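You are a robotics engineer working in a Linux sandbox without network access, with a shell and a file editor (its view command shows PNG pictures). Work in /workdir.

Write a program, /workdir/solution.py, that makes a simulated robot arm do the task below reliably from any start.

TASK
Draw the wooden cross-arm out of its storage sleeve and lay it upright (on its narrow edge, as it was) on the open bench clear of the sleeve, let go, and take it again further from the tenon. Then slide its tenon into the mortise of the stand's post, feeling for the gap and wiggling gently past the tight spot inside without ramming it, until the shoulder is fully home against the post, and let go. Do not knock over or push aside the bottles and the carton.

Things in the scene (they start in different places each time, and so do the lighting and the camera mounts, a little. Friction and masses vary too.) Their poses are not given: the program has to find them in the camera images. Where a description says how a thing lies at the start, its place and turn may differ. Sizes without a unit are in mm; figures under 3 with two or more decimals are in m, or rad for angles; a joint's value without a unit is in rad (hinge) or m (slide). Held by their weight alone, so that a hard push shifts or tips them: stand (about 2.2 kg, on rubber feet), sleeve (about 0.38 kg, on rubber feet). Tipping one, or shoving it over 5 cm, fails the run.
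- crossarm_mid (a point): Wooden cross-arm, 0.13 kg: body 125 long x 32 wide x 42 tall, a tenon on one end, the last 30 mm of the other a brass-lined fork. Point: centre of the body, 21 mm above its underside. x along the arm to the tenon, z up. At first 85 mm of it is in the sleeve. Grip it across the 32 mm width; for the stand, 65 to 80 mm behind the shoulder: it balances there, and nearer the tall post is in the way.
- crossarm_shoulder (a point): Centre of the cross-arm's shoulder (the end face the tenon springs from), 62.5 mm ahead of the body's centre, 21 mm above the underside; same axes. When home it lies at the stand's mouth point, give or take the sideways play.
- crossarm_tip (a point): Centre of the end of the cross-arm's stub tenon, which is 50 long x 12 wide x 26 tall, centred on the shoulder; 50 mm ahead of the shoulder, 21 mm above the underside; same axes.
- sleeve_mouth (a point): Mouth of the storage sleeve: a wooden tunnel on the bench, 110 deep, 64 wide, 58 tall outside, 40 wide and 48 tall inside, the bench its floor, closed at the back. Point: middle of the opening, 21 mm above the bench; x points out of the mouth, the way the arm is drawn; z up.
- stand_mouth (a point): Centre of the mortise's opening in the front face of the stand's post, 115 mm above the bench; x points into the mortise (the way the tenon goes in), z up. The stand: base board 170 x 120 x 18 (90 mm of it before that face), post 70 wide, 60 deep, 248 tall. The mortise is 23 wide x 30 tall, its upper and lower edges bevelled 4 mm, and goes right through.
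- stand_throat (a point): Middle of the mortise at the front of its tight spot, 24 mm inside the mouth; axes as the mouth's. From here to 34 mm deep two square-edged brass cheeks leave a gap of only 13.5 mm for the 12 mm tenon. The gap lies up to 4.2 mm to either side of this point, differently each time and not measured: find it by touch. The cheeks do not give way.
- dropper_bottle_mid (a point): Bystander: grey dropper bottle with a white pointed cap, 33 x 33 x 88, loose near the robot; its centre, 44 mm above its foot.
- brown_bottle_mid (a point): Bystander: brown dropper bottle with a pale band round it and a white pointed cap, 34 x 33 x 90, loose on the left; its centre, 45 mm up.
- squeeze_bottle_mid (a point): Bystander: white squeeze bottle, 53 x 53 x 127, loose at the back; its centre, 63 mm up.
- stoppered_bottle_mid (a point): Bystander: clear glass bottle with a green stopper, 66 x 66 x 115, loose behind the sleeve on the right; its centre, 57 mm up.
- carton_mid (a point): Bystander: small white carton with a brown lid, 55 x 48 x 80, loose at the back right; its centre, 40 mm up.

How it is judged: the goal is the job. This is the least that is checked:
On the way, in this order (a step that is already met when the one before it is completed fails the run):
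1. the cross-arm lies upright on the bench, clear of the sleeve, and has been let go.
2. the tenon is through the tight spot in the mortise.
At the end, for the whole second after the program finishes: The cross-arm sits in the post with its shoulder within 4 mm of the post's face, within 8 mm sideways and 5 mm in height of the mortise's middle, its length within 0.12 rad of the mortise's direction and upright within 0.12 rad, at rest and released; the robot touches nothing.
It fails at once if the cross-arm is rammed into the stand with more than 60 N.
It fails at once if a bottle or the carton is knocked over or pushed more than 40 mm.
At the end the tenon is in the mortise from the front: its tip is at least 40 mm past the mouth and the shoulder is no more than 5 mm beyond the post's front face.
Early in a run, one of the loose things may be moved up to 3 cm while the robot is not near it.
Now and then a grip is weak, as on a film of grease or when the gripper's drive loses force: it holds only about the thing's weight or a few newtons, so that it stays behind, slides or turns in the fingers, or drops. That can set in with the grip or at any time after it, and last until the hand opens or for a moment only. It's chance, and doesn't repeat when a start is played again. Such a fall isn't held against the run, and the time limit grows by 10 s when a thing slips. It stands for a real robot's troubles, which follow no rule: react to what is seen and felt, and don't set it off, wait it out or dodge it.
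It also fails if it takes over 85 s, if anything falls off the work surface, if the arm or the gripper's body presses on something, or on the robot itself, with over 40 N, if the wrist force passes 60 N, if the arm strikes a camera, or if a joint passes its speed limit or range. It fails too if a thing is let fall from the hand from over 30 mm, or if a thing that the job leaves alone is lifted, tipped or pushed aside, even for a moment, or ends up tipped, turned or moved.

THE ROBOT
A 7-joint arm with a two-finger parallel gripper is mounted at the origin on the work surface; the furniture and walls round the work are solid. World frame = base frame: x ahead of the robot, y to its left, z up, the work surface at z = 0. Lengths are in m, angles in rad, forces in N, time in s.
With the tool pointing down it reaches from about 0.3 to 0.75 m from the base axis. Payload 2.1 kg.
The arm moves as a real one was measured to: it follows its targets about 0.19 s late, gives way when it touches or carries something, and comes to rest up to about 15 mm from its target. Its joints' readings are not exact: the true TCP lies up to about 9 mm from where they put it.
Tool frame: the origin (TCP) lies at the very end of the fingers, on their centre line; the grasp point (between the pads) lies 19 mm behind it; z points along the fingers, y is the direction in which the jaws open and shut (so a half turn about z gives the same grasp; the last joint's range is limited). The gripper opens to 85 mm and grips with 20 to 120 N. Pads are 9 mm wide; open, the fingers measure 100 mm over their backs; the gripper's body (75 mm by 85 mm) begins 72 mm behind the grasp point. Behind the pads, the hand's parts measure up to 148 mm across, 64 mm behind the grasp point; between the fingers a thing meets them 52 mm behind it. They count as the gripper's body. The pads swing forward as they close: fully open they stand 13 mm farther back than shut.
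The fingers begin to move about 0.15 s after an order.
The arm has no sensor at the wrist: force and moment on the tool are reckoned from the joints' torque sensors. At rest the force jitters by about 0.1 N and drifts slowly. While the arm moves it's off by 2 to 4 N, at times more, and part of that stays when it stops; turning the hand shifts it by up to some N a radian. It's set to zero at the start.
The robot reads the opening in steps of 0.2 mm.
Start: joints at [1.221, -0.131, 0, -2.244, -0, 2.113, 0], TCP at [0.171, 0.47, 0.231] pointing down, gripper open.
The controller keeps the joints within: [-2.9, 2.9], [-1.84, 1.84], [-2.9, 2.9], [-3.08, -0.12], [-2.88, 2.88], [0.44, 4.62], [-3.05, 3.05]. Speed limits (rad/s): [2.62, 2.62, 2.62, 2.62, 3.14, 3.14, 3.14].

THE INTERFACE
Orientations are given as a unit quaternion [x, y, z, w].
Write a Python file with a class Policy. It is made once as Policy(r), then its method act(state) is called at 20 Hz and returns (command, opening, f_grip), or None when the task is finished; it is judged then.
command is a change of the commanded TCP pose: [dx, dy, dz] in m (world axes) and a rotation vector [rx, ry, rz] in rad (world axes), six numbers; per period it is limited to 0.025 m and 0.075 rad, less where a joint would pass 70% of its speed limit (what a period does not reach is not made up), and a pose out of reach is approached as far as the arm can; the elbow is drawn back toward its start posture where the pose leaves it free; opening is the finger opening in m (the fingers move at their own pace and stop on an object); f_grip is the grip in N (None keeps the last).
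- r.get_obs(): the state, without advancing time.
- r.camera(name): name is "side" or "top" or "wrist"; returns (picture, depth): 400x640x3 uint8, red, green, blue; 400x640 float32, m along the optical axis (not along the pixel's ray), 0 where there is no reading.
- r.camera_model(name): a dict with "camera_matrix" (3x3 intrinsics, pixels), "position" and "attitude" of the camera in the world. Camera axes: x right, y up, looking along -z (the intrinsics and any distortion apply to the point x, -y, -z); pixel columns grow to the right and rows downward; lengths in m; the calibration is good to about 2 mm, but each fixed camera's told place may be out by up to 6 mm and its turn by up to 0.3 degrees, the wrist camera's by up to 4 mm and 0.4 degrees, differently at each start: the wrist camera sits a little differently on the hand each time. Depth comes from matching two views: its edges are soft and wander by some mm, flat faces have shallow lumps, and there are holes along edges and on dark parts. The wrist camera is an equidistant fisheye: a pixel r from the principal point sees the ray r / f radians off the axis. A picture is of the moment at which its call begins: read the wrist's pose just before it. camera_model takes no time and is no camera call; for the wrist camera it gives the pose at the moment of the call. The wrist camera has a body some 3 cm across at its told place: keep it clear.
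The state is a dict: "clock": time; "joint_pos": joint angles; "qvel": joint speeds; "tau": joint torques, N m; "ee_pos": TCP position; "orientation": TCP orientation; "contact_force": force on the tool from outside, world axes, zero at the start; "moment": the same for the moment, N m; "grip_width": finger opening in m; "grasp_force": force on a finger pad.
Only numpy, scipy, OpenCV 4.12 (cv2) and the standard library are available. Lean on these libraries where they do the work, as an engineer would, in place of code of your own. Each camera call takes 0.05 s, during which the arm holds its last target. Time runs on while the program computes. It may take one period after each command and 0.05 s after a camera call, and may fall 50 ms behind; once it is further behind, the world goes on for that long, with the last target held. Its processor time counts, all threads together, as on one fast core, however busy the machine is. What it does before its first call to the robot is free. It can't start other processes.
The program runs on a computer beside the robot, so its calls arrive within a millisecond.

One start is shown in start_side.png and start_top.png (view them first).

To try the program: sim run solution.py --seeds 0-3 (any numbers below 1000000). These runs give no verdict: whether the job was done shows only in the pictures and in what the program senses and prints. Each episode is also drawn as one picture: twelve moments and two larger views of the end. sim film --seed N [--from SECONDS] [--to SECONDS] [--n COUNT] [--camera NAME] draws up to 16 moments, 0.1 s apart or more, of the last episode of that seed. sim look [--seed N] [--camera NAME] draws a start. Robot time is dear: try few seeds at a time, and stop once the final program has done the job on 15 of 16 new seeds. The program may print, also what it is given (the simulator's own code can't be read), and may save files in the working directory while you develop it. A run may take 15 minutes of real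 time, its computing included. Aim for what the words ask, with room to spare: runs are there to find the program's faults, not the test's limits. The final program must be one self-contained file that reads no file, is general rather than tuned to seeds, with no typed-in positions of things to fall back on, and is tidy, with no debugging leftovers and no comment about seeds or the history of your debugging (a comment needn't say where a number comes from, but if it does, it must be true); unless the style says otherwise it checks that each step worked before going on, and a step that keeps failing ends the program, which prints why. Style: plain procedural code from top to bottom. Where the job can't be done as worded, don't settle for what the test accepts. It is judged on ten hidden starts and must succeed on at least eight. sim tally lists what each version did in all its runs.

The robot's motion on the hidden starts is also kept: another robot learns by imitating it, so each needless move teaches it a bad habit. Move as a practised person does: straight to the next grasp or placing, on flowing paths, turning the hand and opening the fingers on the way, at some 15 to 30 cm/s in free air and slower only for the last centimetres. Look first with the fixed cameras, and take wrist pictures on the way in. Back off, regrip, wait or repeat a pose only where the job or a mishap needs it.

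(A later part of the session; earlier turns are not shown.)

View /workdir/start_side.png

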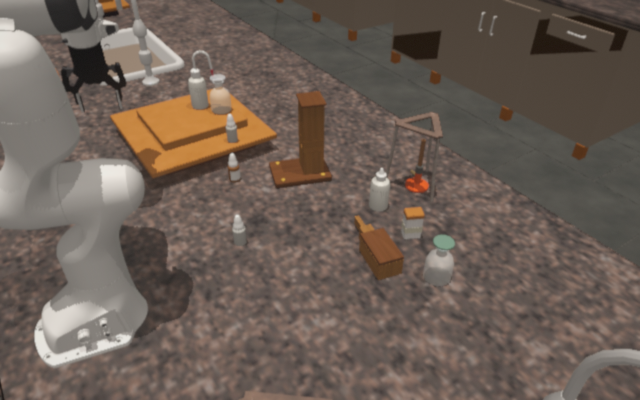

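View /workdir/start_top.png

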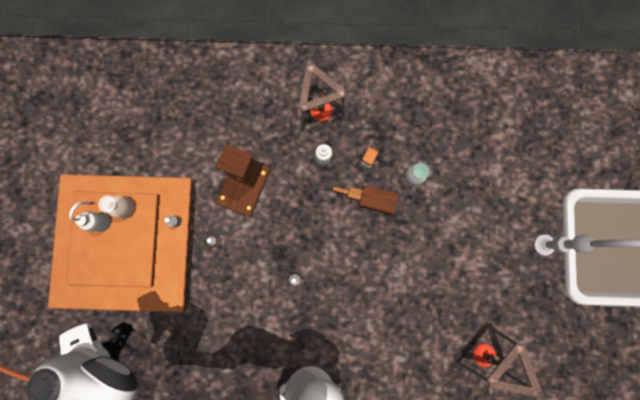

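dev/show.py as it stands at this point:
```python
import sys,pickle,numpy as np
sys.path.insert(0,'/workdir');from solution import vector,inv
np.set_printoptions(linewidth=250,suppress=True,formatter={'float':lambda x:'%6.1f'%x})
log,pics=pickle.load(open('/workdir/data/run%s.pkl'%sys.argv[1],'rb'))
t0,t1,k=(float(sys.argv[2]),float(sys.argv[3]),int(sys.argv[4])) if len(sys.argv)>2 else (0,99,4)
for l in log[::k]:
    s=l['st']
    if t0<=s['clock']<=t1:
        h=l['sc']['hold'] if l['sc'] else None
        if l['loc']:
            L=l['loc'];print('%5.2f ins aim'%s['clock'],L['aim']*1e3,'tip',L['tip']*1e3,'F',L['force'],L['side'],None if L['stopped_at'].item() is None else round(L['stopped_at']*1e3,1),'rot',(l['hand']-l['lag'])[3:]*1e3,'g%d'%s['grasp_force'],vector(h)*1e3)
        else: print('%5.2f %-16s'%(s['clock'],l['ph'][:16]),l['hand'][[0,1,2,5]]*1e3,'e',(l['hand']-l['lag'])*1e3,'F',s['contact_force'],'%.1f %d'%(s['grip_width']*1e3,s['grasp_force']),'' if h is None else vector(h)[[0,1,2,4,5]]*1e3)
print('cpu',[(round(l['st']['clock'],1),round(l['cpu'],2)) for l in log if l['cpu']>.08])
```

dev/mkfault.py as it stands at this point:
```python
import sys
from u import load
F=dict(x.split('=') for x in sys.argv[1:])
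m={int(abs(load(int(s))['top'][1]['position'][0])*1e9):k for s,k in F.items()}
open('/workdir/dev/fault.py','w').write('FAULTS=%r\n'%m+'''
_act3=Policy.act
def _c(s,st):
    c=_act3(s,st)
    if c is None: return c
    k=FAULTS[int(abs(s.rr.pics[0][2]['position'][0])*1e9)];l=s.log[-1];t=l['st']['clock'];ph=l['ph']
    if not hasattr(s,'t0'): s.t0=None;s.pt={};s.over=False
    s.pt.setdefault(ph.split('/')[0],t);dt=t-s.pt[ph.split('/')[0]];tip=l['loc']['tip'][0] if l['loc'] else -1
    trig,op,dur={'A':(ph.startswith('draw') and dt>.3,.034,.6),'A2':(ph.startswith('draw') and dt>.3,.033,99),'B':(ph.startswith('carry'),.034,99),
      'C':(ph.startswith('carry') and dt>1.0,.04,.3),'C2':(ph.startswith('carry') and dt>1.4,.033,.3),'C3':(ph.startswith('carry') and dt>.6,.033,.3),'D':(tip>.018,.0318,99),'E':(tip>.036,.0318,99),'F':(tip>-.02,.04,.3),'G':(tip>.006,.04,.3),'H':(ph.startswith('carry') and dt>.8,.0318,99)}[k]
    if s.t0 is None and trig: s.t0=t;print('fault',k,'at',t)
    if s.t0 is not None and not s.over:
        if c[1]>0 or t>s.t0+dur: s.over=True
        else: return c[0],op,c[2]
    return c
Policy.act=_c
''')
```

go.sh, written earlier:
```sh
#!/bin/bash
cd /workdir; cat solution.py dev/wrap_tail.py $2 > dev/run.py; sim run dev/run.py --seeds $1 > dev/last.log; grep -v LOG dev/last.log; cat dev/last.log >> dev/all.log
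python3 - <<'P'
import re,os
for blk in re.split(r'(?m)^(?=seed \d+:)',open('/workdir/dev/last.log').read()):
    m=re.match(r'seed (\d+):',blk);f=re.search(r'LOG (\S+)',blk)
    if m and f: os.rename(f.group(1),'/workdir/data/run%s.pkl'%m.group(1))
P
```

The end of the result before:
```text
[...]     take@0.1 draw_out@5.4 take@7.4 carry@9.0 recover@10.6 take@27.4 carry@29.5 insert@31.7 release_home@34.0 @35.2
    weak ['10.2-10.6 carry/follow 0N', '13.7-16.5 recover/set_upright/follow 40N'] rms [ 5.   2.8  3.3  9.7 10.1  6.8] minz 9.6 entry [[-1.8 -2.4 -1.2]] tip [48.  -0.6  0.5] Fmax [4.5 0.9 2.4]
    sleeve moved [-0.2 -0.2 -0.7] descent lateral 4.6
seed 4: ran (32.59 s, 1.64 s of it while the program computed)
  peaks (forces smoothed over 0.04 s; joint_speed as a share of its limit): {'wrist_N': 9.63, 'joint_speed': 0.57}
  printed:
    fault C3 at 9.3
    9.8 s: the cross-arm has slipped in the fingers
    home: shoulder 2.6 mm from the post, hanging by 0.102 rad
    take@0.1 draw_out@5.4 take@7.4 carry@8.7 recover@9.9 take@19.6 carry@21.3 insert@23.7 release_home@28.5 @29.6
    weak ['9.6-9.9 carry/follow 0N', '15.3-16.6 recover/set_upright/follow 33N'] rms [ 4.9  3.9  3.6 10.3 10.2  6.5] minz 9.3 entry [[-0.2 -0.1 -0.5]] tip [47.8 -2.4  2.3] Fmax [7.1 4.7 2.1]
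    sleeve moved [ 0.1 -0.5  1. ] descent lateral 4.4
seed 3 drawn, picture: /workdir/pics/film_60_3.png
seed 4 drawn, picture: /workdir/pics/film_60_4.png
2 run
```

```bash
cd /workdir/dev && python3 show.py 3 13 19 2;python3 show.py 3 21.5 26 3; python3 show.py 4 23.5 28.6 2
```

```text
13.00 recover/set_upri [ 469.7   29.3   14.8  265.1] e [  -2.8   -0.9    3.8   -0.3    3.9   -1.7] F [  -0.5   -1.0   -2.4] 66.0 0 
13.10 recover/set_upri [ 470.3   29.4   15.0  265.2] e [  -2.2   -0.8    4.0   -0.6    2.5   -1.5] F [  -0.6   -0.8   -2.3] 66.0 0 
13.25 recover/set_upri [ 470.7   29.6   14.6  265.5] e [  -1.8   -0.5    3.6   -0.7    1.4   -2.1] F [  -0.5   -1.0   -2.4] 66.0 0 
13.35 recover/set_upri [ 470.9   29.7   14.1  265.7] e [  -1.6   -0.4    3.1   -0.7    1.2   -2.3] F [  -0.5   -0.9   -2.6] 52.6 0 
13.45 recover/set_upri [ 471.7   29.8   14.3  266.0] e [  -0.8   -0.3    3.3   -1.2   -0.4   -1.9] F [   0.5   -0.6   -2.0] 38.6 75 
13.68 recover/set_upri [ 473.0   30.0   14.6  266.3] e [   0.5   -0.1    3.6   -1.7   -2.5   -1.6] F [  -0.1   -0.6   -3.2] 38.0 93 [  74.5    0.7    1.3    3.0   -0.3]
13.78 recover/set_upri [ 473.0   30.0   14.3  266.3] e [   0.5   -0.1    3.3   -1.6   -2.0   -1.6] F [  -1.0   -0.5   -3.8] 40.1 42 [  74.5    0.7    1.3    3.0   -0.3]
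13.88 recover/set_upri [ 475.6   30.1   16.2  265.5] e [   2.9    0.0    0.5   -4.2   -5.1   -1.8] F [  -0.6   -0.4   -4.7] 40.1 40 [  74.5    0.7    1.3    3.0   -0.3]
13.97 recover/set_upri [ 479.1   31.1   22.5  259.1] e [   5.5    0.7   -5.0   -5.5   -3.4   -4.8] F [  -0.6    0.1   -4.5] 40.1 40 [  74.5    0.7    1.3    3.0   -0.3]
14.07 recover/set_upri [ 483.2   32.2   32.6  249.4] e [   7.2    1.1   -6.6   -7.0   -1.0   -6.1] F [  -0.9    0.7   -3.4] 40.1 40 [  74.5    0.7    1.3    3.0   -0.3]
14.18 recover/set_upri [ 487.2   32.4   43.6  237.0] e [   7.7    0.4   -5.3  -10.3   -0.1   -5.8] F [  -0.2    0.2   -2.7] 40.1 40 [  74.5    0.7    1.3    3.0   -0.3]
14.28 recover/set_upri [ 489.9   32.0   52.0  222.9] e [   6.4   -1.2   -3.7  -12.8    1.9   -5.0] F [  -0.2   -0.8   -3.2] 40.1 40 [  74.5    0.7    1.3    3.0   -0.3]
14.38 recover/set_upri [ 491.0   31.8   57.6  208.1] e [   3.0   -2.6   -2.7  -13.5    5.1   -3.8] F [   0.4   -1.7   -3.3] 40.1 40 [  74.5    0.7    1.3    3.0   -0.3]
14.47 recover/set_upri [ 492.1   32.7   61.9  193.3] e [  -0.5   -3.0   -1.5  -13.2    7.1   -2.2] F [  -0.2   -1.6   -3.1] 40.1 40 [  74.5    0.7    1.3    3.0   -0.3]
14.57 recover/set_upri [ 494.3   34.5   64.4  178.6] e [  -2.8   -2.4   -1.1  -12.6    8.4   -0.3] F [  -1.8   -1.4   -3.1] 40.1 40 [  74.5    0.7    1.3    3.0   -0.3]
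14.68 recover/set_upri [ 497.7   37.0   65.3  164.0] e [  -4.0   -1.3   -1.5  -11.7    9.8    1.9] F [  -1.6   -0.8   -3.6] 40.1 40 [  74.5    0.7    1.3    3.0   -0.3]
14.78 recover/set_upri [ 501.9   39.5   65.1  149.2] e [  -4.5   -0.0   -2.6  -10.7   11.3    4.0] F [  -1.6   -1.2   -3.5] 40.1 40 [  74.5    0.7    1.3    3.0   -0.3]
14.88 recover/set_upri [ 506.6   41.8   64.3  134.2] e [  -4.5    0.9   -3.9   -9.8   12.5    5.7] F [  -0.8   -1.5   -2.9] 40.1 40 [  74.5    0.7    1.3    3.0   -0.3]
14.97 recover/set_upri [ 511.4   43.6   63.3  118.6] e [  -4.3    1.5   -5.0   -9.1   12.9    7.0] F [  -1.4   -1.2   -3.2] 40.1 40 [  74.5    0.7    1.3    3.0   -0.3]
15.07 recover/set_upri [ 516.5   44.7   62.0  102.7] e [  -3.9    1.3   -5.8  -10.9   11.8    7.8] F [  -1.3   -2.7   -3.4] 40.1 40 [  74.5    0.7    1.3    3.0   -0.3]
15.18 recover/set_upri [ 521.5   44.6   59.7   87.2] e [  -3.1    0.0   -6.8  -16.1    8.6    7.5] F [   0.1   -2.1   -2.8] 40.1 40 [  74.5    0.7    1.3    3.0   -0.3]
15.28 recover/set_upri [ 526.1   43.3   56.0   73.3] e [  -1.7   -2.2   -7.9  -23.1    3.5    5.3] F [  -0.6   -1.6   -2.6] 40.1 40 [  74.5    0.7    1.3    3.0   -0.3]
15.38 recover/set_upri [ 530.2   41.0   51.2   62.4] e [   0.6   -5.0   -8.6  -30.1   -3.5    0.9] F [   0.3   -2.1   -2.7] 40.1 40 [  74.5    0.7    1.3    3.0   -0.3]
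15.47 recover/set_upri [ 532.0   40.5   47.1   58.2] e [   1.9   -5.6   -7.2  -25.6   -6.0   -1.5] F [   0.5   -2.4   -3.5] 40.1 40 [  74.5    0.7    1.3    3.0   -0.3]
15.57 recover/set_upri [ 532.2   42.1   43.7   58.8] e [   2.1   -4.1   -4.8  -17.6   -5.3   -0.9] F [   0.7   -2.7   -3.6] 40.1 40 [  74.5    0.7    1.3    3.0   -0.3]
15.68 recover/set_upri [ 531.5   44.4   40.3   61.8] e [   1.4   -1.7   -2.3  -10.9   -3.0    2.1] F [   1.2   -1.6   -2.3] 40.1 40 [  74.5    0.7    1.3    3.0   -0.3]
15.78 recover/set_upri [ 530.5   46.3   36.5   64.9] e [   0.4    0.2   -0.3   -5.4   -0.5    5.2] F [   2.0   -1.5   -2.6] 40.1 40 [  74.5    0.7    1.3    3.0   -0.3]
15.88 recover/set_upri [ 530.1   47.0   31.7   65.9] e [  -0.1    0.8    0.7   -3.3    0.4    6.2] F [   1.3   -1.9   -2.4] 40.1 40 [  74.5    0.7    1.3    3.0   -0.3]
15.97 recover/set_upri [ 529.8   47.1   27.2   66.2] e [  -0.3    0.9    1.4   -1.7    0.7    6.5] F [   1.5   -2.4   -2.1] 40.1 40 [  74.5    0.7    1.3    3.0   -0.3]
16.07 recover/set_upri [ 529.8   47.2   24.9   65.7] e [  -0.3    1.0    2.0    0.9    1.0    6.0] F [   0.9   -2.2   -3.2] 40.1 40 [  74.5    0.7    1.3    3.0   -0.3]
16.18 recover/set_upri [ 530.3   47.2   24.5   64.3] e [   0.2    1.1    2.0    2.9    0.4    4.6] F [   0.9   -2.4   -2.7] 40.1 40 [  74.5    0.7    1.3    3.0   -0.3]
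16.27 recover/set_upri [ 530.9   47.2   25.0   62.9] e [   0.8    1.0    2.4    4.0   -1.2    3.2] F [   0.6   -2.3   -2.2] 40.1 40 [  74.5    0.7    1.3    3.0   -0.3]
16.38 recover/set_upri [ 531.4   47.2   25.3   61.7] e [   1.3    1.0    2.8    4.9   -2.7    2.0] F [   0.6   -2.4   -2.3] 40.1 40 [  74.5    0.7    1.3    3.0   -0.3]
16.48 recover/set_upri [ 531.9   47.2   25.6   60.7] e [   1.8    1.1    3.1    5.6   -4.1    1.0] F [   0.4   -2.3   -2.1] 40.1 40 
16.57 recover/set_upri [ 532.3   47.3   25.7   59.7] e [   2.2    1.2    3.1    6.3   -5.0    0.0] F [   0.4   -2.3   -2.5] 40.1 40 
16.68 recover/set_upri [ 532.5   47.4   25.5   58.8] e [   2.4    1.3    2.9    7.1   -5.5   -0.9] F [  -0.4   -3.5   -1.8] 45.3 0 
16.77 recover/set_upri [ 532.7   47.9   25.8   58.5] e [   2.6    1.8    3.3    8.9   -6.3   -1.2] F [  -0.2   -2.1   -1.4] 46.1 0 
16.88 recover/set_upri [ 532.8   47.8   26.1   58.5] e [   2.6    2.2    3.6    9.7   -6.8   -1.2] F [   0.0   -1.5   -1.2] 46.1 0 
16.98 recover/set_upri [ 532.6   45.7   26.1   58.1] e [   2.3    3.2    3.5    8.4   -7.1   -1.6] F [  -0.3   -0.3    0.3] 46.1 0 
17.07 recover/set_upri [ 532.6   41.5   25.9   57.2] e [   2.0    4.0    3.3    4.8   -7.9   -2.5] F [   0.1   -0.2    0.3] 46.1 0 
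17.18 recover/set_upri [ 532.8   35.7   25.4   55.6] e [   1.9    3.2    2.9   -0.2   -8.8   -4.1] F [   0.7    0.2   -0.3] 46.1 0 
17.27 recover/set_upri [ 533.1   29.1   24.3   53.5] e [   2.0    1.5    1.8   -5.3   -9.3   -6.2] F [   0.9   -0.5   -0.8] 46.1 0 
17.38 recover/set_upri [ 533.4   23.5   23.8   52.4] e [   1.9    0.9    1.2   -5.6   -9.0   -7.3] F [   0.0    0.5    0.9] 46.1 1 
17.48 recover/set_upri [ 533.7   18.4   23.8   52.7] e [   1.9    0.8    1.2   -4.9   -8.4   -7.0] F [  -0.1    0.3    0.3] 46.1 1 
17.57 recover/set_upri [ 533.9   13.5   23.7   53.4] e [   1.9    0.9    1.1   -4.2   -7.7   -6.3] F [   0.1    0.5   -0.0] 46.1 1 
17.68 recover/set_upri [ 534.2    8.7   23.6   54.0] e [   1.8    1.1    1.1   -3.6   -6.9   -5.7] F [   0.4   -0.0    0.4] 46.1 1 
17.77 recover/set_upri [ 534.4    4.5   23.9   53.5] e [   1.8    1.3    1.3   -3.5   -6.7   -6.2] F [   0.8   -0.3   -1.9] 46.1 0 
17.88 recover/set_upri [ 534.3    0.8   24.0   54.7] e [   1.6   -0.5   -0.6   -6.8   -7.7   -5.0] F [   0.6   -0.3   -3.0] 46.1 0 
17.98 recover/set_upri [ 535.0   -2.2   26.9   58.5] e [   2.3   -3.4   -4.9   -8.4   -8.8   -1.2] F [   0.2   -0.5   -3.9] 46.1 0 
18.07 recover/set_upri [ 538.5   -6.3   35.3   58.7] e [   5.8   -7.5   -7.2   -4.9  -10.1   -1.0] F [   0.3   -2.2   -2.9] 46.1 0 
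18.18 recover/set_upri [ 543.2   -9.8   47.1   55.8] e [  10.6  -11.0   -5.2   -0.3  -13.3   -3.9] F [   1.7   -3.8   -1.4] 46.1 0 
18.27 recover/set_upri [ 546.0  -10.0   58.7   54.9] e [  13.3  -11.2   -1.1   -0.1  -15.1   -4.8] F [   1.4   -3.1   -0.5] 46.1 0 
18.38 recover/set_upri [ 546.2   -6.8   67.8   56.4] e [  13.6   -8.0    2.1   -1.9  -14.7   -3.3] F [   1.6   -2.6   -0.4] 46.1 0 
18.48 recover/set_upri [ 544.7   -2.4   73.8   58.8] e [  12.0   -3.6    3.2   -3.3  -12.5   -0.9] F [   1.1   -2.6   -2.1] 46.1 0 
18.57 recover/set_upri [ 542.2    1.3   77.1   60.8] e [   9.5    0.1    2.6   -2.9   -9.5    1.1] F [   0.8   -1.9   -1.9] 46.1 0 
18.68 recover/set_upri [ 539.5    3.2   79.0   62.0] e [   6.8    2.0    1.0   -1.3   -5.6    2.3] F [   0.5   -0.9   -2.1] 46.1 0 
18.77 recover/set_upri [ 537.0    3.2   80.4   62.3] e [   4.3    2.0   -0.5    0.4   -1.5    2.6] F [   0.4   -1.1   -2.2] 46.1 0 
18.88 recover/set_upri [ 535.0    2.6   81.9   62.1] e [   2.3    1.4   -1.6    2.0    2.6    2.4] F [   0.5   -0.6   -1.6] 46.1 0 
18.98 recover/set_upri [ 533.2    2.9   83.7   62.4] e [   0.5    1.7   -2.0    7.1    6.5    2.7] F [   0.5   -1.4   -1.6] 46.1 0 
cpu [(0.1, 0.12), (10.6, 0.15), (13.6, 0.18)]
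21.62 recover/set_upri [ 542.7   -4.1   14.3  304.2] e [  -0.2   -0.5    3.2   -3.4   -6.7   -2.8] F [   1.5   -1.8   -0.3] 38.6 75 
21.82 recover/set_upri [ 544.3   -4.1   14.7  307.1] e [   1.4   -0.5    3.6   -4.7   -8.6    0.1] F [  -0.2   -1.7    0.6] 37.5 101 [  73.7    1.1    0.3   13.9    3.1]
21.98 recover/set_upri [ 545.0   -4.2   16.4  316.8] e [   2.1   -0.6    0.6   -4.8   -4.3    9.2] F [   0.0   -1.2   -3.3] 37.5 101 [  73.7    1.1    0.3   13.9    3.1]
22.12 recover/set_upri [ 547.5   -4.5   27.4  326.5] e [   4.4   -0.5   -6.2   -3.4    5.4   12.9] F [   0.0   -1.2   -3.8] 37.5 101 [  73.7    1.1    0.3   13.9    3.1]
22.27 recover/set_upri [ 548.4   -7.7   44.0  339.9] e [   4.7   -2.6   -5.3   -8.1   12.1   11.0] F [   0.7   -0.3   -2.3] 37.5 101 [  73.7    1.1    0.3   13.9    3.1]
22.43 recover/set_upri [ 544.9  -11.7   55.8  358.4] e [   0.6   -5.3   -3.0   -9.8   19.2    9.1] F [  -0.1   -0.5   -2.0] 37.5 101 [  73.7    1.1    0.3   13.9    3.1]
22.57 recover/set_upri [ 539.7  -13.7   63.3  380.6] e [  -5.4   -5.7   -0.7   -7.9   22.9    9.4] F [  -0.5   -1.5   -2.1] 37.5 101 [  73.7    1.1    0.3   13.9    3.1]
22.73 recover/set_upri [ 538.2  -12.6   66.4  404.9] e [  -7.7   -3.1   -0.3   -4.1   21.9   11.2] F [  -0.1   -1.4   -2.3] 37.5 101 [  73.7    1.1    0.3   13.9    3.1]
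22.88 recover/set_upri [ 539.6  -10.7   66.3  429.4] e [  -7.0    0.3   -1.7    0.1   18.6   13.1] F [   0.4   -0.9   -2.8] 37.5 101 [  73.7    1.1    0.3   13.9    3.1]
23.02 recover/set_upri [ 542.2  -10.2   65.0  452.7] e [  -5.2    2.4   -3.4    2.9   14.0   13.8] F [   1.4   -1.2   -2.8] 37.5 101 [  73.7    1.1    0.3   13.9    3.1]
23.18 recover/set_upri [ 546.0  -12.4   62.1  470.2] e [  -2.1    1.7   -5.1   -3.5    5.7    9.5] F [   0.7   -0.6   -3.0] 37.5 101 [  73.7    1.1    0.3   13.9    3.1]
23.32 recover/set_upri [ 551.2  -16.9   55.4  476.0] e [   2.5   -1.7   -8.0  -19.2   -6.6   -0.7] F [   1.6   -1.2   -3.0] 37.5 101 [  73.7    1.1    0.3   13.9    3.1]
23.48 recover/set_upri [ 556.5  -20.9   45.6  473.3] e [   7.6   -5.4  -10.1  -32.2  -17.8   -9.2] F [   1.1   -1.4   -3.8] 37.5 101 [  73.7    1.1    0.3   13.9    3.1]
23.62 recover/set_upri [ 556.8  -19.2   39.1  476.1] e [   7.9   -3.6   -7.2  -24.1  -18.4   -6.5] F [   1.2   -1.0   -3.7] 37.5 101 [  73.7    1.1    0.3   13.9    3.1]
23.77 recover/set_upri [ 555.3  -16.1   33.7  479.6] e [   6.4   -0.5   -3.1  -14.6  -16.1   -3.1] F [   0.2   -0.5   -2.7] 37.5 101 [  73.7    1.1    0.3   13.9    3.1]
23.93 recover/set_upri [ 553.2  -14.7   27.9  481.8] e [   4.4    0.8    0.1   -6.4  -13.0   -0.8] F [  -0.4   -0.5   -2.6] 37.5 101 [  73.7    1.1    0.3   13.9    3.1]
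24.07 recover/set_upri [ 552.4  -14.3   24.5  481.9] e [   3.6    1.3    1.7   -2.1  -10.9   -0.7] F [   0.3   -0.5   -1.7] 37.5 101 [  73.7    1.1    0.3   13.9    3.1]
24.23 recover/set_upri [ 552.8  -14.3   24.7  481.5] e [   4.0    1.2    2.1   -1.9  -11.9   -1.1] F [  -0.3   -0.6   -2.1] 37.5 101 [  73.7    1.1    0.3   13.9    3.1]
24.38 recover/set_upri [ 552.9  -14.6   24.8  480.8] e [   4.0    1.0    2.2   -1.6  -12.3   -1.9] F [  -0.2   -0.3   -2.2] 37.5 101 [  73.7    1.1    0.3   13.9    3.1]
24.52 recover/set_upri [ 552.8  -14.8   24.7  480.1] e [   4.0    0.8    2.1   -1.1  -12.4   -2.5] F [  -0.1   -0.4   -2.0] 37.5 101 
24.68 recover/set_upri [ 552.7  -14.7   24.5  479.7] e [   3.8    0.8    1.9   -0.2  -12.4   -2.9] F [  -0.2   -0.3   -0.9] 43.6 0 
24.82 recover/set_upri [ 552.2  -14.6   24.6  481.2] e [   3.4    0.9    2.0    0.9  -12.0   -1.4] F [  -0.0    0.2   -1.0] 46.1 0 
24.98 recover/set_upri [ 551.4  -17.4   24.8  486.5] e [   0.9    1.4    2.2    1.5   -8.5    3.9] F [  -0.2    0.8   -0.8] 46.1 0 
25.12 recover/set_upri [ 553.7  -22.9   26.0  487.1] e [  -0.3    2.5    3.4    3.4   -8.8    4.5] F [  -0.3    1.5   -0.0] 46.1 0 
25.27 recover/set_upri [ 557.4  -29.7   27.5  486.0] e [   0.0    2.4    4.8    5.3  -10.8    3.4] F [   0.3    1.2    0.7] 46.1 0 
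25.43 recover/set_upri [ 561.5  -37.1   28.1  485.4] e [   0.7    1.7    5.4    5.3  -12.8    2.8] F [   0.3    0.1    1.1] 46.1 0 
25.57 recover/set_upri [ 565.7  -44.7   27.3  485.3] e [   1.5    0.8    4.6    2.9  -14.4    2.7] F [   0.8   -0.4    0.0] 46.1 0 
25.73 recover/set_upri [ 567.8  -52.1   24.1  487.0] e [   0.2   -0.0    1.5    0.2  -11.1    4.3] F [  -0.1   -1.2   -1.0] 46.1 0 
25.88 recover/set_upri [ 568.3  -55.1   23.4  481.9] e [  -1.1    0.4   -1.2    0.0   -4.3   -0.7] F [  -0.2   -1.1   -1.7] 46.1 0 
cpu [(0.1, 0.12), (10.6, 0.15), (13.6, 0.18)]
23.55 carry/follow     [ 531.0  133.9  106.7 -279.1] e [  -0.3    1.1   -1.0    6.4   -2.4   10.9] F [   1.4    3.5   -0.9] 29.0 99 [  73.2    0.1    7.6   -4.5   -6.1]
23.70 ins aim [  -7.4   -0.0   -0.0] tip [ -21.9    1.1   -1.4] F [   0.0    0.0    0.0] 0 None rot [   4.7   -1.3    6.3] g99 [  73.2    0.1    7.7   12.4   -4.6   -6.1]
23.80 ins aim [  -2.9   -0.0   -0.0] tip [ -15.7   -0.0   -1.6] F [  -0.1   -0.5    0.2] 0 None rot [   3.0   -1.0    3.3] g99 [  73.2    0.1    7.7   12.4   -4.6   -6.1]
23.90 ins aim [   1.6   -0.0   -0.0] tip [ -11.6   -0.3   -1.3] F [  -0.2    0.3    0.3] 0 None rot [   1.8   -0.5    0.9] g99 [  73.2    0.1    7.7   12.4   -4.6   -6.1]
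24.05 ins aim [   8.4   -0.0   -0.0] tip [  -4.3    0.1   -0.5] F [   0.0    0.2    0.1] 0 None rot [   2.9   -1.2   -4.1] g99 [  73.2    0.1    7.6   10.8   -3.1   -5.5]
24.15 ins aim [  12.9   -0.0   -0.0] tip [  -0.2   -0.1   -0.5] F [  -0.3   -0.4    0.1] 0 None rot [   2.3   -1.3   -7.3] g99 [  73.2    0.1    7.6   10.8   -3.1   -5.5]
24.30 ins aim [  19.1   -0.0   -0.0] tip [   4.0   -0.2   -0.5] F [  -0.0   -0.0    0.2] 0 None rot [   1.6   -1.0  -10.3] g99 [  73.2   -0.2    7.5   11.1   -3.9   -8.5]
24.40 ins aim [  22.0   -0.0   -0.0] tip [  10.7   -0.4   -0.6] F [  -0.1    0.7   -0.2] 0 None rot [   0.9   -1.2  -10.3] g99 [  73.2   -0.2    7.5   11.1   -3.9   -8.5]
24.50 ins aim [  24.2   -0.0   -0.0] tip [  14.7   -0.4   -0.7] F [   0.0    0.7   -1.0] 0 None rot [   0.1   -1.3   -9.5] g99 [  73.2   -0.2    7.5   11.1   -3.9   -8.5]
24.65 ins aim [  27.5   -0.0   -0.0] tip [  20.1   -0.4   -0.7] F [   0.6    1.0   -0.4] 0 None rot [  -0.5   -1.5   -7.6] g99 [  73.3   -0.5    7.4   11.2   -1.3  -11.4]
24.75 ins aim [  29.7   -0.0   -0.0] tip [  22.5   -0.4   -0.8] F [   0.5    1.1   -0.4] 0 None rot [  -1.1   -1.5   -6.6] g99 [  73.3   -0.5    7.4   11.2   -1.3  -11.4]
24.90 ins aim [  32.4   -0.0   -0.0] tip [  22.7   -0.5   -1.6] F [  -1.9    0.9    0.3] 0 None rot [  -4.9    4.9   -4.1] g99 [  73.3    0.1    7.8    8.9   -6.7   -5.0]
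25.00 ins aim [  32.6    2.1   -0.0] tip [  22.8   -0.5   -1.6] F [  -3.4    0.7    0.6] 1 22.8 rot [  -6.6    7.5   -3.2] g99 [  73.3    0.1    7.8    8.9   -6.7   -5.0]
25.10 ins aim [  32.7    3.3   -0.0] tip [  22.9   -0.6   -1.6] F [  -3.9    0.7    0.5] 1 22.8 rot [  -7.6    9.1   -2.9] g99 [  73.3    0.1    7.8    8.9   -6.7   -5.0]
25.25 ins aim [  32.6    5.1   -0.0] tip [  22.8   -0.5   -1.8] F [  -4.5    0.7    0.6] 1 22.8 rot [  -7.8   10.3   -2.9] g99 [  73.4   -0.0    7.9   10.5   -8.2   -6.7]
25.35 ins aim [  32.5    6.3   -0.0] tip [  22.8   -0.5   -1.8] F [  -4.4    0.6    0.7] 1 22.8 rot [  -7.8   10.3   -2.9] g99 [  73.4   -0.0    7.9   10.5   -8.2   -6.7]
25.50 ins aim [  32.5    8.1   -0.0] tip [  22.8   -0.4   -1.7] F [  -4.1    0.2    0.5] 1 22.8 rot [  -7.8   10.0   -2.6] g99 [  73.3    0.0    7.8    9.6   -6.1   -6.1]
25.60 ins aim [  32.6    9.3   -0.0] tip [  22.8   -0.2   -1.7] F [  -3.7   -0.3    0.5] 1 22.8 rot [  -7.8   10.0   -2.5] g99 [  73.3    0.0    7.8    9.6   -6.1   -6.1]
25.70 ins aim [  32.8   10.5   -0.0] tip [  22.7    0.2   -1.6] F [  -2.8    0.2   -0.0] 1 22.8 rot [  -7.7    9.8   -1.9] g99 [  73.3    0.0    7.8    9.6   -6.1   -6.1]
25.85 ins aim [  34.1   12.3   -0.0] tip [  22.6    2.1   -1.4] F [  -2.0    0.5   -0.0] 1 22.8 rot [  -7.2    9.3    0.4] g99 [  73.2    0.1    7.7   10.4   -4.5   -5.2]
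25.95 ins aim [  34.8   13.5   -0.0] tip [  22.7    3.4   -1.4] F [  -2.9    0.4    0.4] 1 22.8 rot [  -7.0    9.0    2.1] g99 [  73.2    0.1    7.7   10.4   -4.5   -5.2]
26.10 ins aim [  34.9   15.3   -0.0] tip [  22.7    4.0   -1.7] F [  -4.0   -0.7    0.9] 1 22.8 rot [  -7.1    8.9    2.6] g99 [  73.1   -0.9    7.8    8.5   -8.0  -15.9]
26.20 ins aim [  34.9    2.0   -0.0] tip [  22.8    4.0   -1.7] F [  -4.0   -0.9    1.0] -1 22.8 rot [  -7.1    8.9    2.4] g99 [  73.1   -0.9    7.8    8.5   -8.0  -15.9]
26.30 ins aim [  34.9    0.8   -0.0] tip [  22.8    4.0   -1.7] F [  -4.0   -0.4    0.8] -1 22.8 rot [  -7.1    8.7    1.5] g99 [  73.1   -0.9    7.8    8.5   -8.0  -15.9]
26.45 ins aim [  34.4   -1.0    0.0] tip [  22.9    3.3   -2.0] F [  -6.9    1.6    1.6] -1 22.8 rot [  -7.6    9.5    3.7] g99 [  73.2   -0.6    8.3    9.8  -12.7  -11.7]
26.55 ins aim [  33.9   -2.2    0.1] tip [  22.9    3.2   -2.2] F [  -7.1    1.9    2.1] -1 22.8 rot [  -7.5    9.9    5.4] g99 [  73.2   -0.6    8.3    9.8  -12.7  -11.7]
26.70 ins aim [  33.2   -4.0    0.2] tip [  22.9    3.1   -2.2] F [  -7.1    2.3    2.0] -1 22.8 rot [  -6.1    9.9    7.7] g99 [  73.3    0.7    8.0    6.7  -10.4   -0.3]
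26.80 ins aim [  32.8   -5.2    0.2] tip [  22.9    3.0   -2.0] F [  -6.8    3.1    1.6] -1 22.8 rot [  -4.4    8.4    9.1] g99 [  73.3    0.7    8.0    6.7  -10.4   -0.3]
26.90 ins aim [  32.4   -6.4    0.2] tip [  22.9    2.9   -1.9] F [  -6.6    3.6    1.2] -1 22.8 rot [  -2.4    6.1    9.7] g99 [  73.3    0.7    8.0    6.7  -10.4   -0.3]
27.05 ins aim [  31.8   -8.2    0.2] tip [  22.9    2.2   -1.7] F [  -6.2    3.7    1.0] -1 22.8 rot [  -0.3    2.4    9.3] g99 [  73.2    0.3    8.1    6.6  -10.2   -2.5]
27.15 ins aim [  31.6   -9.4    0.2] tip [  23.0    1.2   -1.6] F [  -5.6    4.0    1.1] -1 22.8 rot [  -0.1    1.2    8.2] g99 [  73.2    0.3    8.1    6.6  -10.2   -2.5]
27.30 ins aim [  31.3  -11.2    0.2] tip [  23.0   -0.4   -1.5] F [  -5.1    3.6    1.0] -1 22.8 rot [  -0.7    0.5    5.5] g99 [  73.2    0.3    7.7    8.6   -4.6   -2.9]
27.40 ins aim [  33.5   -3.2    0.2] tip [  25.6   -3.2   -0.3] F [  -0.3    3.1    0.4] -1 None rot [   1.4   -5.8    1.5] g99 [  73.2    0.3    7.7    8.6   -4.6   -2.9]
27.50 ins aim [  37.7   -2.8    0.6] tip [  29.8   -3.7    2.1] F [   0.2    4.1    0.1] -1 None rot [   6.0  -16.4    2.8] g99 [  73.2    0.3    7.7    8.6   -4.6   -2.9]
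27.65 ins aim [  43.5   -2.5    1.0] tip [  31.3   -3.0    3.1] F [  -0.3    1.7   -0.8] -1 None rot [   8.2  -18.5    2.7] g98 [  73.3    0.5    7.5    7.4   -2.5   -0.0]
27.75 ins aim [  47.0   -2.5    1.1] tip [  33.3   -2.9    2.9] F [   0.2    1.1   -0.9] -1 None rot [  11.0  -13.9    0.4] g99 [  73.3    0.5    7.5    7.4   -2.5   -0.0]
27.90 ins aim [  51.2   -2.5    1.2] tip [  36.6   -3.0    2.9] F [   0.3    1.2   -0.8] -1 None rot [  15.3   -6.3   -2.4] g99 [  73.2   -0.3    7.4   13.3   -1.6   -8.3]
28.00 ins aim [  53.4   -2.5    1.3] tip [  40.7   -3.0    3.0] F [  -0.5    0.9   -0.8] -1 None rot [  15.2   -1.8   -2.6] g99 [  73.2   -0.3    7.4   13.3   -1.6   -8.3]
28.10 ins aim [  55.6   -2.5    1.3] tip [  43.2   -3.0    3.1] F [  -0.7    0.7   -1.5] -1 None rot [  13.3   -0.9   -2.0] g99 [  73.2   -0.3    7.4   13.3   -1.6   -8.3]
28.25 ins aim [  58.9   -2.5    1.2] tip [  46.8   -2.9    2.9] F [   0.1    0.4   -2.1] -1 None rot [   9.6    0.7   -0.0] g99 [  73.1   -0.8    7.8   11.9   -6.0  -12.1]
28.35 ins aim [  59.1   -2.5    1.2] tip [  47.8   -2.6    2.5] F [  -2.9   -0.5   -0.1] -1 None rot [   8.6    1.8    0.8] g99 [  73.1   -0.8    7.8   11.9   -6.0  -12.1]
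28.50 release_home/let [ 601.3  109.4  103.1 -292.1] e [  -9.6    3.0    1.3    6.9    3.3    1.9] F [  -2.5    3.6   -0.8] 29.0 99 
28.60 release_home/let [ 601.3  109.5  103.1 -292.3] e [  -9.1    2.9    1.2    5.9    3.7    1.7] F [  -2.2    3.3   -1.0] 29.0 99 
cpu [(0.1, 0.12), (9.9, 0.11)]
```

```bash
cd /workdir/dev && python3 mkfault.py 5=A2 6=G; ./go.sh 5,6 dev/fault.py
```

```text
seed 5: ran (24.19 s, 1.79 s of it while the program computed)
  peaks (forces smoothed over 0.04 s; joint_speed as a share of its limit): {'wrist_N': 7.32, 'joint_speed': 0.42}
  printed:
    fault A2 at 5.925
    6.3 s: the cross-arm has slipped in the fingers
    home: shoulder 2.7 mm from the post, hanging by 0.099 rad
    take@0.1 draw_out@5.6 recover@6.4 take@6.9 draw_out@9.9 take@12.5 carry@13.9 insert@16.9 release_home@20.0 @21.2
    weak ['6.1-6.4 draw_out/follow 0N'] rms [ 3.5  3.   3.7  9.1 10.4  8.1] minz 9.3 entry [[-1.8  0.  -0.3]] tip [47.5 -1.3  1.3] Fmax [4.9 3.9 5. ]
    sleeve moved [-0.8 -2.   1.9] descent lateral 7.2
seed 6: ran (25.73 s, 1.93 s of it while the program computed)
  peaks (forces smoothed over 0.04 s; joint_speed as a share of its limit): {'wrist_N': 6.88, 'joint_speed': 0.41}
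  printed:
    fault G at 12.4
    12.8 s: the cross-arm has slipped in the fingers
    home: shoulder 3.0 mm from the post, hanging by 0.108 rad
    take@0.1 draw_out@5.0 take@6.6 carry@8.3 insert@11.7 recover@12.9 take@13.4 carry@15.7 insert@17.8 release_home@21.4 @22.6
    weak ['12.6-12.9 insert 0N'] rms [ 4.4  2.3  3.7  9.8 12.6  8.9] minz 6.1 entry [[ 2.4 -0.7  0.2]] tip [47.4 -3.6  2. ] Fmax [6.  3.4 3.2]
    sleeve moved [-1.   0.3  2.3] descent lateral 6.6
seed 5 drawn, picture: /workdir/pics/film_62_5.png
seed 6 drawn, picture: /workdir/pics/film_62_6.png
2 run
```

View /workdir/pics/film_62_6.png

```bash
cd /workdir/dev && python3 show.py 6 12.3 18 3; sed -n '/^class Policy/,$p' ../solution.py
```

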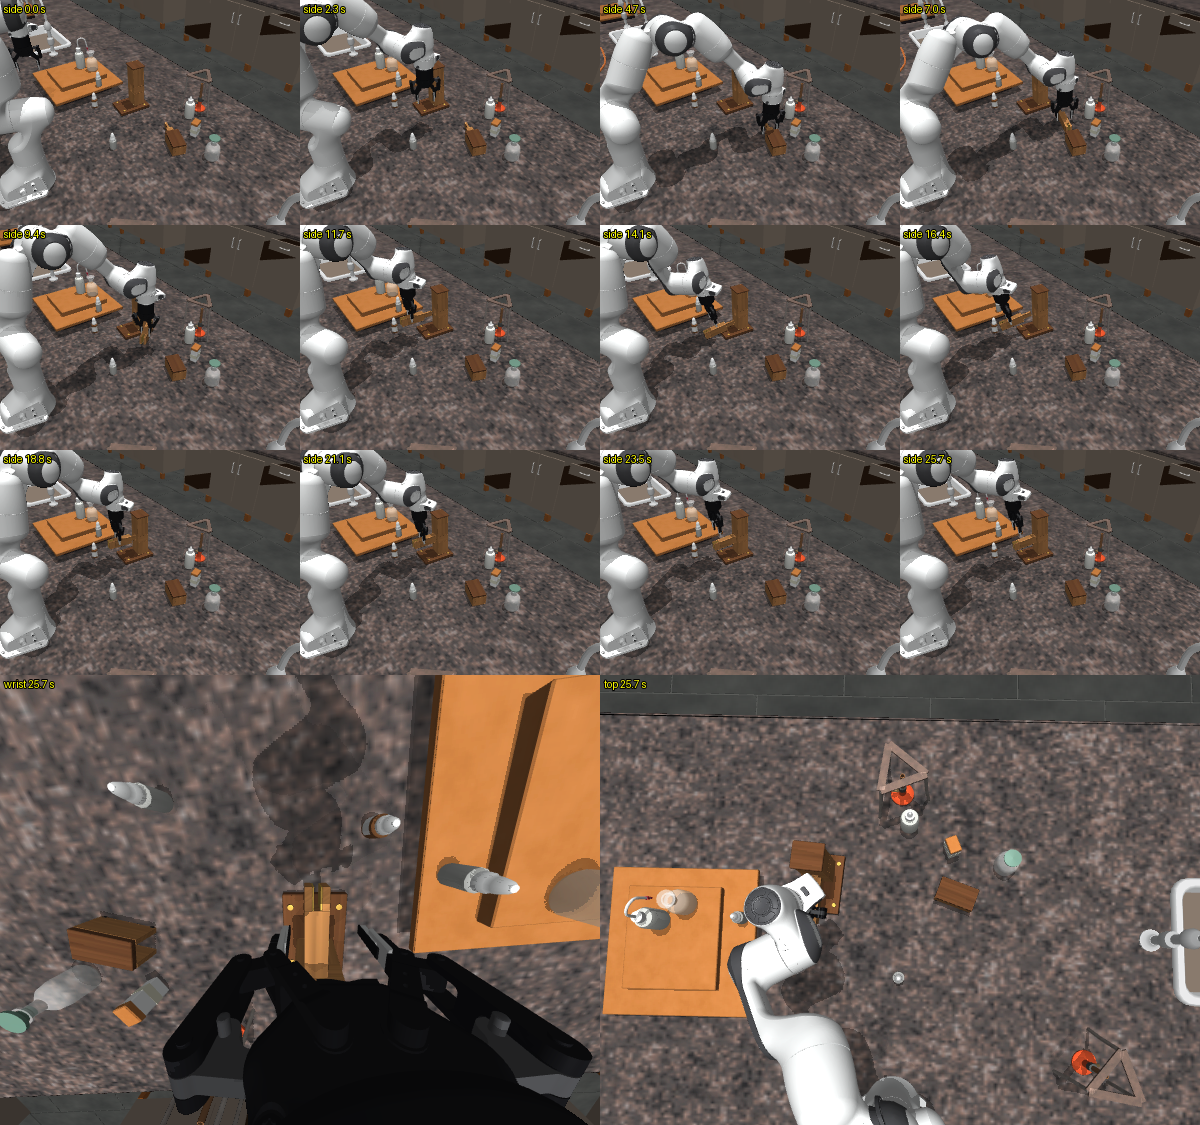

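```text
12.30 ins aim [  17.3   -0.0   -0.0] tip [   2.4   -0.7    0.2] F [   0.2   -0.7    0.1] 0 None rot [  -0.9    0.3   -5.7] g98 [  72.8    1.9   10.0   19.0   -3.7   -1.2]
12.45 ins aim [  22.5   -0.0   -0.0] tip [   9.0   -1.1   -0.3] F [   0.0   -0.7    1.1] 0 None rot [  -1.5    0.2   -7.6] g98 [  72.8    1.9   10.0   19.0   -3.7   -1.2]
12.65 ins aim [  27.2   -0.0    0.1] tip [  17.5   -0.9    0.2] F [   1.0   -1.2    2.1] 0 None rot [  -1.2   -0.9   -6.6] g0 [  72.9    2.3   10.0   19.9   -2.7    3.0]
12.90 recover/let_go   [ 521.6  224.1  108.4 -100.5] e [  -1.3    0.4    3.0   -0.0   -4.0   -4.6] F [   1.0   -3.1    0.1] 40.0 0 
13.05 recover/let_go   [ 523.7  223.7  108.2  -99.8] e [  -1.7    0.3    2.7   -0.3   -3.9   -3.9] F [   1.2   -3.2   -0.3] 19.2 0 
13.20 recover/let_go   [ 524.3  223.4  106.9  -99.1] e [  -1.4    0.1    1.5   -1.2   -2.6   -3.1] F [   1.1   -3.1   -0.3] 40.0 0 
13.45 take/follow      [ 525.0  223.2  106.0  -98.1] e [  -0.7   -0.1    0.6   -1.7   -1.7   -2.2] F [   1.3   -3.4   -0.4] 66.0 0 
13.60 take/follow      [ 525.5  223.4  105.8  -98.1] e [  -0.2    0.0    0.4   -0.7   -3.6   -2.1] F [   1.2   -3.3    0.4] 66.0 0 
13.80 take/follow      [ 528.9  226.1   95.4 -123.5] e [  11.6   -0.4   -3.6    5.1  -18.2   -3.0] F [   1.9   -3.9    1.6] 66.0 0 
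13.95 take/follow      [ 516.0  230.8   81.1 -147.9] e [  10.2   -0.2   -7.9   -2.7   -0.9    6.3] F [   0.8   -3.8    0.1] 66.0 0 
14.15 take/follow      [ 495.6  236.7   65.9 -169.4] e [   0.4    1.5   -9.1  -16.1   23.5   15.6] F [  -0.1   -2.4    0.5] 66.0 0 
14.35 take/follow      [ 489.9  234.4   57.6 -178.1] e [  -3.2   -1.8   -3.7  -16.9   22.9   11.6] F [   1.0   -2.1    0.9] 66.0 0 
14.50 take/follow      [ 490.8  231.8   50.7 -181.8] e [  -2.2   -4.5    1.1  -14.4   17.1    7.0] F [   0.6   -2.6    1.3] 66.0 0 
14.70 take/follow      [ 491.4  232.0   36.4 -182.4] e [  -1.7   -4.3    1.6  -10.9   13.2    5.1] F [   1.0   -3.3    1.6] 66.0 0 
14.85 take/follow      [ 490.0  232.6   26.4 -183.1] e [  -3.1   -3.6    1.2   -9.9   14.4    4.1] F [   0.6   -3.1    1.6] 66.0 0 
15.05 take/follow      [ 490.2  232.7   23.6 -185.3] e [  -2.9   -3.6    2.0   -9.1   12.6    2.5] F [   0.9   -2.9    1.9] 66.0 0 
15.20 take             [ 491.7  233.6   24.6 -184.8] e [  -1.5   -2.7    2.9   -6.4    8.2    2.9] F [   1.2   -2.6    2.1] 66.0 0 
15.40 take             [ 492.5  234.6   25.1 -184.5] e [  -0.8   -1.8    3.5   -4.2    4.4    2.4] F [   1.5   -2.7    1.9] 60.0 0 
15.55 take             [ 492.7  235.1   24.6 -185.3] e [  -0.6   -1.3    3.1   -3.2    2.8    1.6] F [   1.3   -2.9    1.8] 37.5 0 
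15.75 carry/follow     [ 493.2  235.9   25.1 -185.5] e [  -0.1   -0.5    3.6   -2.5    0.2    1.4] F [   0.4   -2.9    3.5] 28.4 99 [  72.5    1.3    7.3   -8.0   -6.5]
15.90 carry/follow     [ 493.4  236.0   25.5 -185.5] e [   0.2   -0.4    2.2   -2.1   -0.6    1.3] F [   1.3   -2.6   -0.5] 28.4 98 [  72.5    1.3    7.3   -8.0   -6.5]
16.10 carry/follow     [ 495.0  234.3   39.4 -189.3] e [   4.9   -2.2   -8.4   -5.5   -8.2   -6.6] F [   0.5   -2.6   -1.3] 28.4 98 [  72.6    1.5    6.9   -3.1   -4.7]
16.30 carry/follow     [ 487.8  236.4   71.2 -177.1] e [   9.2   -0.5   -3.3   -7.5  -10.7   -9.2] F [   1.6   -3.5   -0.4] 28.4 98 [  72.5    1.5    7.2   -7.8   -4.7]
16.45 carry/follow     [ 470.4  237.1   89.2 -157.3] e [   7.8   -0.2   -0.5   -8.2   -8.2  -10.1] F [   1.4   -3.3    0.4] 28.4 98 [  72.5    1.5    7.2   -7.8   -4.7]
16.65 carry/follow     [ 445.7  235.3  100.9 -128.0] e [   5.3   -1.8   -2.2  -10.9   -2.9  -11.4] F [   2.0   -2.8   -1.4] 28.4 98 [  72.5    1.3    7.1   -6.6   -6.7]
16.80 carry/follow     [ 436.4  234.0  104.3 -112.9] e [   4.5   -2.1   -3.7   -7.4  -10.1  -11.2] F [   1.2   -4.0   -1.5] 28.4 98 [  72.5    1.3    7.1   -6.6   -6.7]
17.00 carry/follow     [ 433.7  235.0  106.3  -97.8] e [  -1.1    1.4   -2.1    2.2  -15.7   -4.4] F [   0.8   -3.3   -2.2] 28.4 98 [  72.5    1.6    7.0   -5.9   -3.6]
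17.20 carry/follow     [ 444.4  233.9  108.3  -93.6] e [  -0.4    2.8   -0.2    9.1  -18.0   -1.5] F [   0.8   -2.7   -2.0] 28.4 98 [  72.5    1.6    6.9   -4.2   -3.5]
17.35 carry/follow     [ 454.3  231.4  107.7  -93.4] e [   0.4    2.1   -0.7    8.4  -16.2   -0.5] F [   0.8   -2.0   -2.3] 28.4 98 [  72.5    1.6    6.9   -4.2   -3.5]
17.55 carry/follow     [ 466.1  229.6  106.8  -93.6] e [   0.4    1.7   -1.6    6.8  -11.9   -0.2] F [   0.9   -2.2   -2.1] 28.4 98 [  72.5    1.4    6.9   -3.8   -5.0]
17.70 carry/follow     [ 474.3  229.1  106.7  -93.6] e [  -0.3    2.1   -1.8    6.1  -10.1   -0.1] F [   0.6   -2.1   -2.9] 28.4 98 [  72.5    1.4    6.9   -3.8   -5.0]
17.90 ins aim [  -3.1   -0.0   -0.0] tip [ -14.0    0.7   -0.1] F [   0.2   -0.1    0.2] 0 None rot [   5.0   -7.7   -0.6] g98 [  72.4    1.6    7.3   22.8   -9.5   -4.0]
cpu [(0.1, 0.13), (12.9, 0.13), (13.4, 0.08)]
class Policy:
    def __init__(self, r):
        state = r.get_obs()
        self.bot = SimpleNamespace(robot=r, state=state, rays={}, level=np.eye(4), opening=OPENING,
                                   looked=state["clock"], steered=state["clock"],
                                   trim=np.zeros(6), drag=np.zeros(7), joint_speed=np.zeros(7))
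        self.bot.commanded = hand(self.bot)
        rest_here(self.bot)
        self.steps = job(self.bot)

    def act(self, state):
        self.bot.state = state
        try:
            return next(self.steps, None)
        except Failure as failure:
            print(f"stopped: {failure}")
            return None
```

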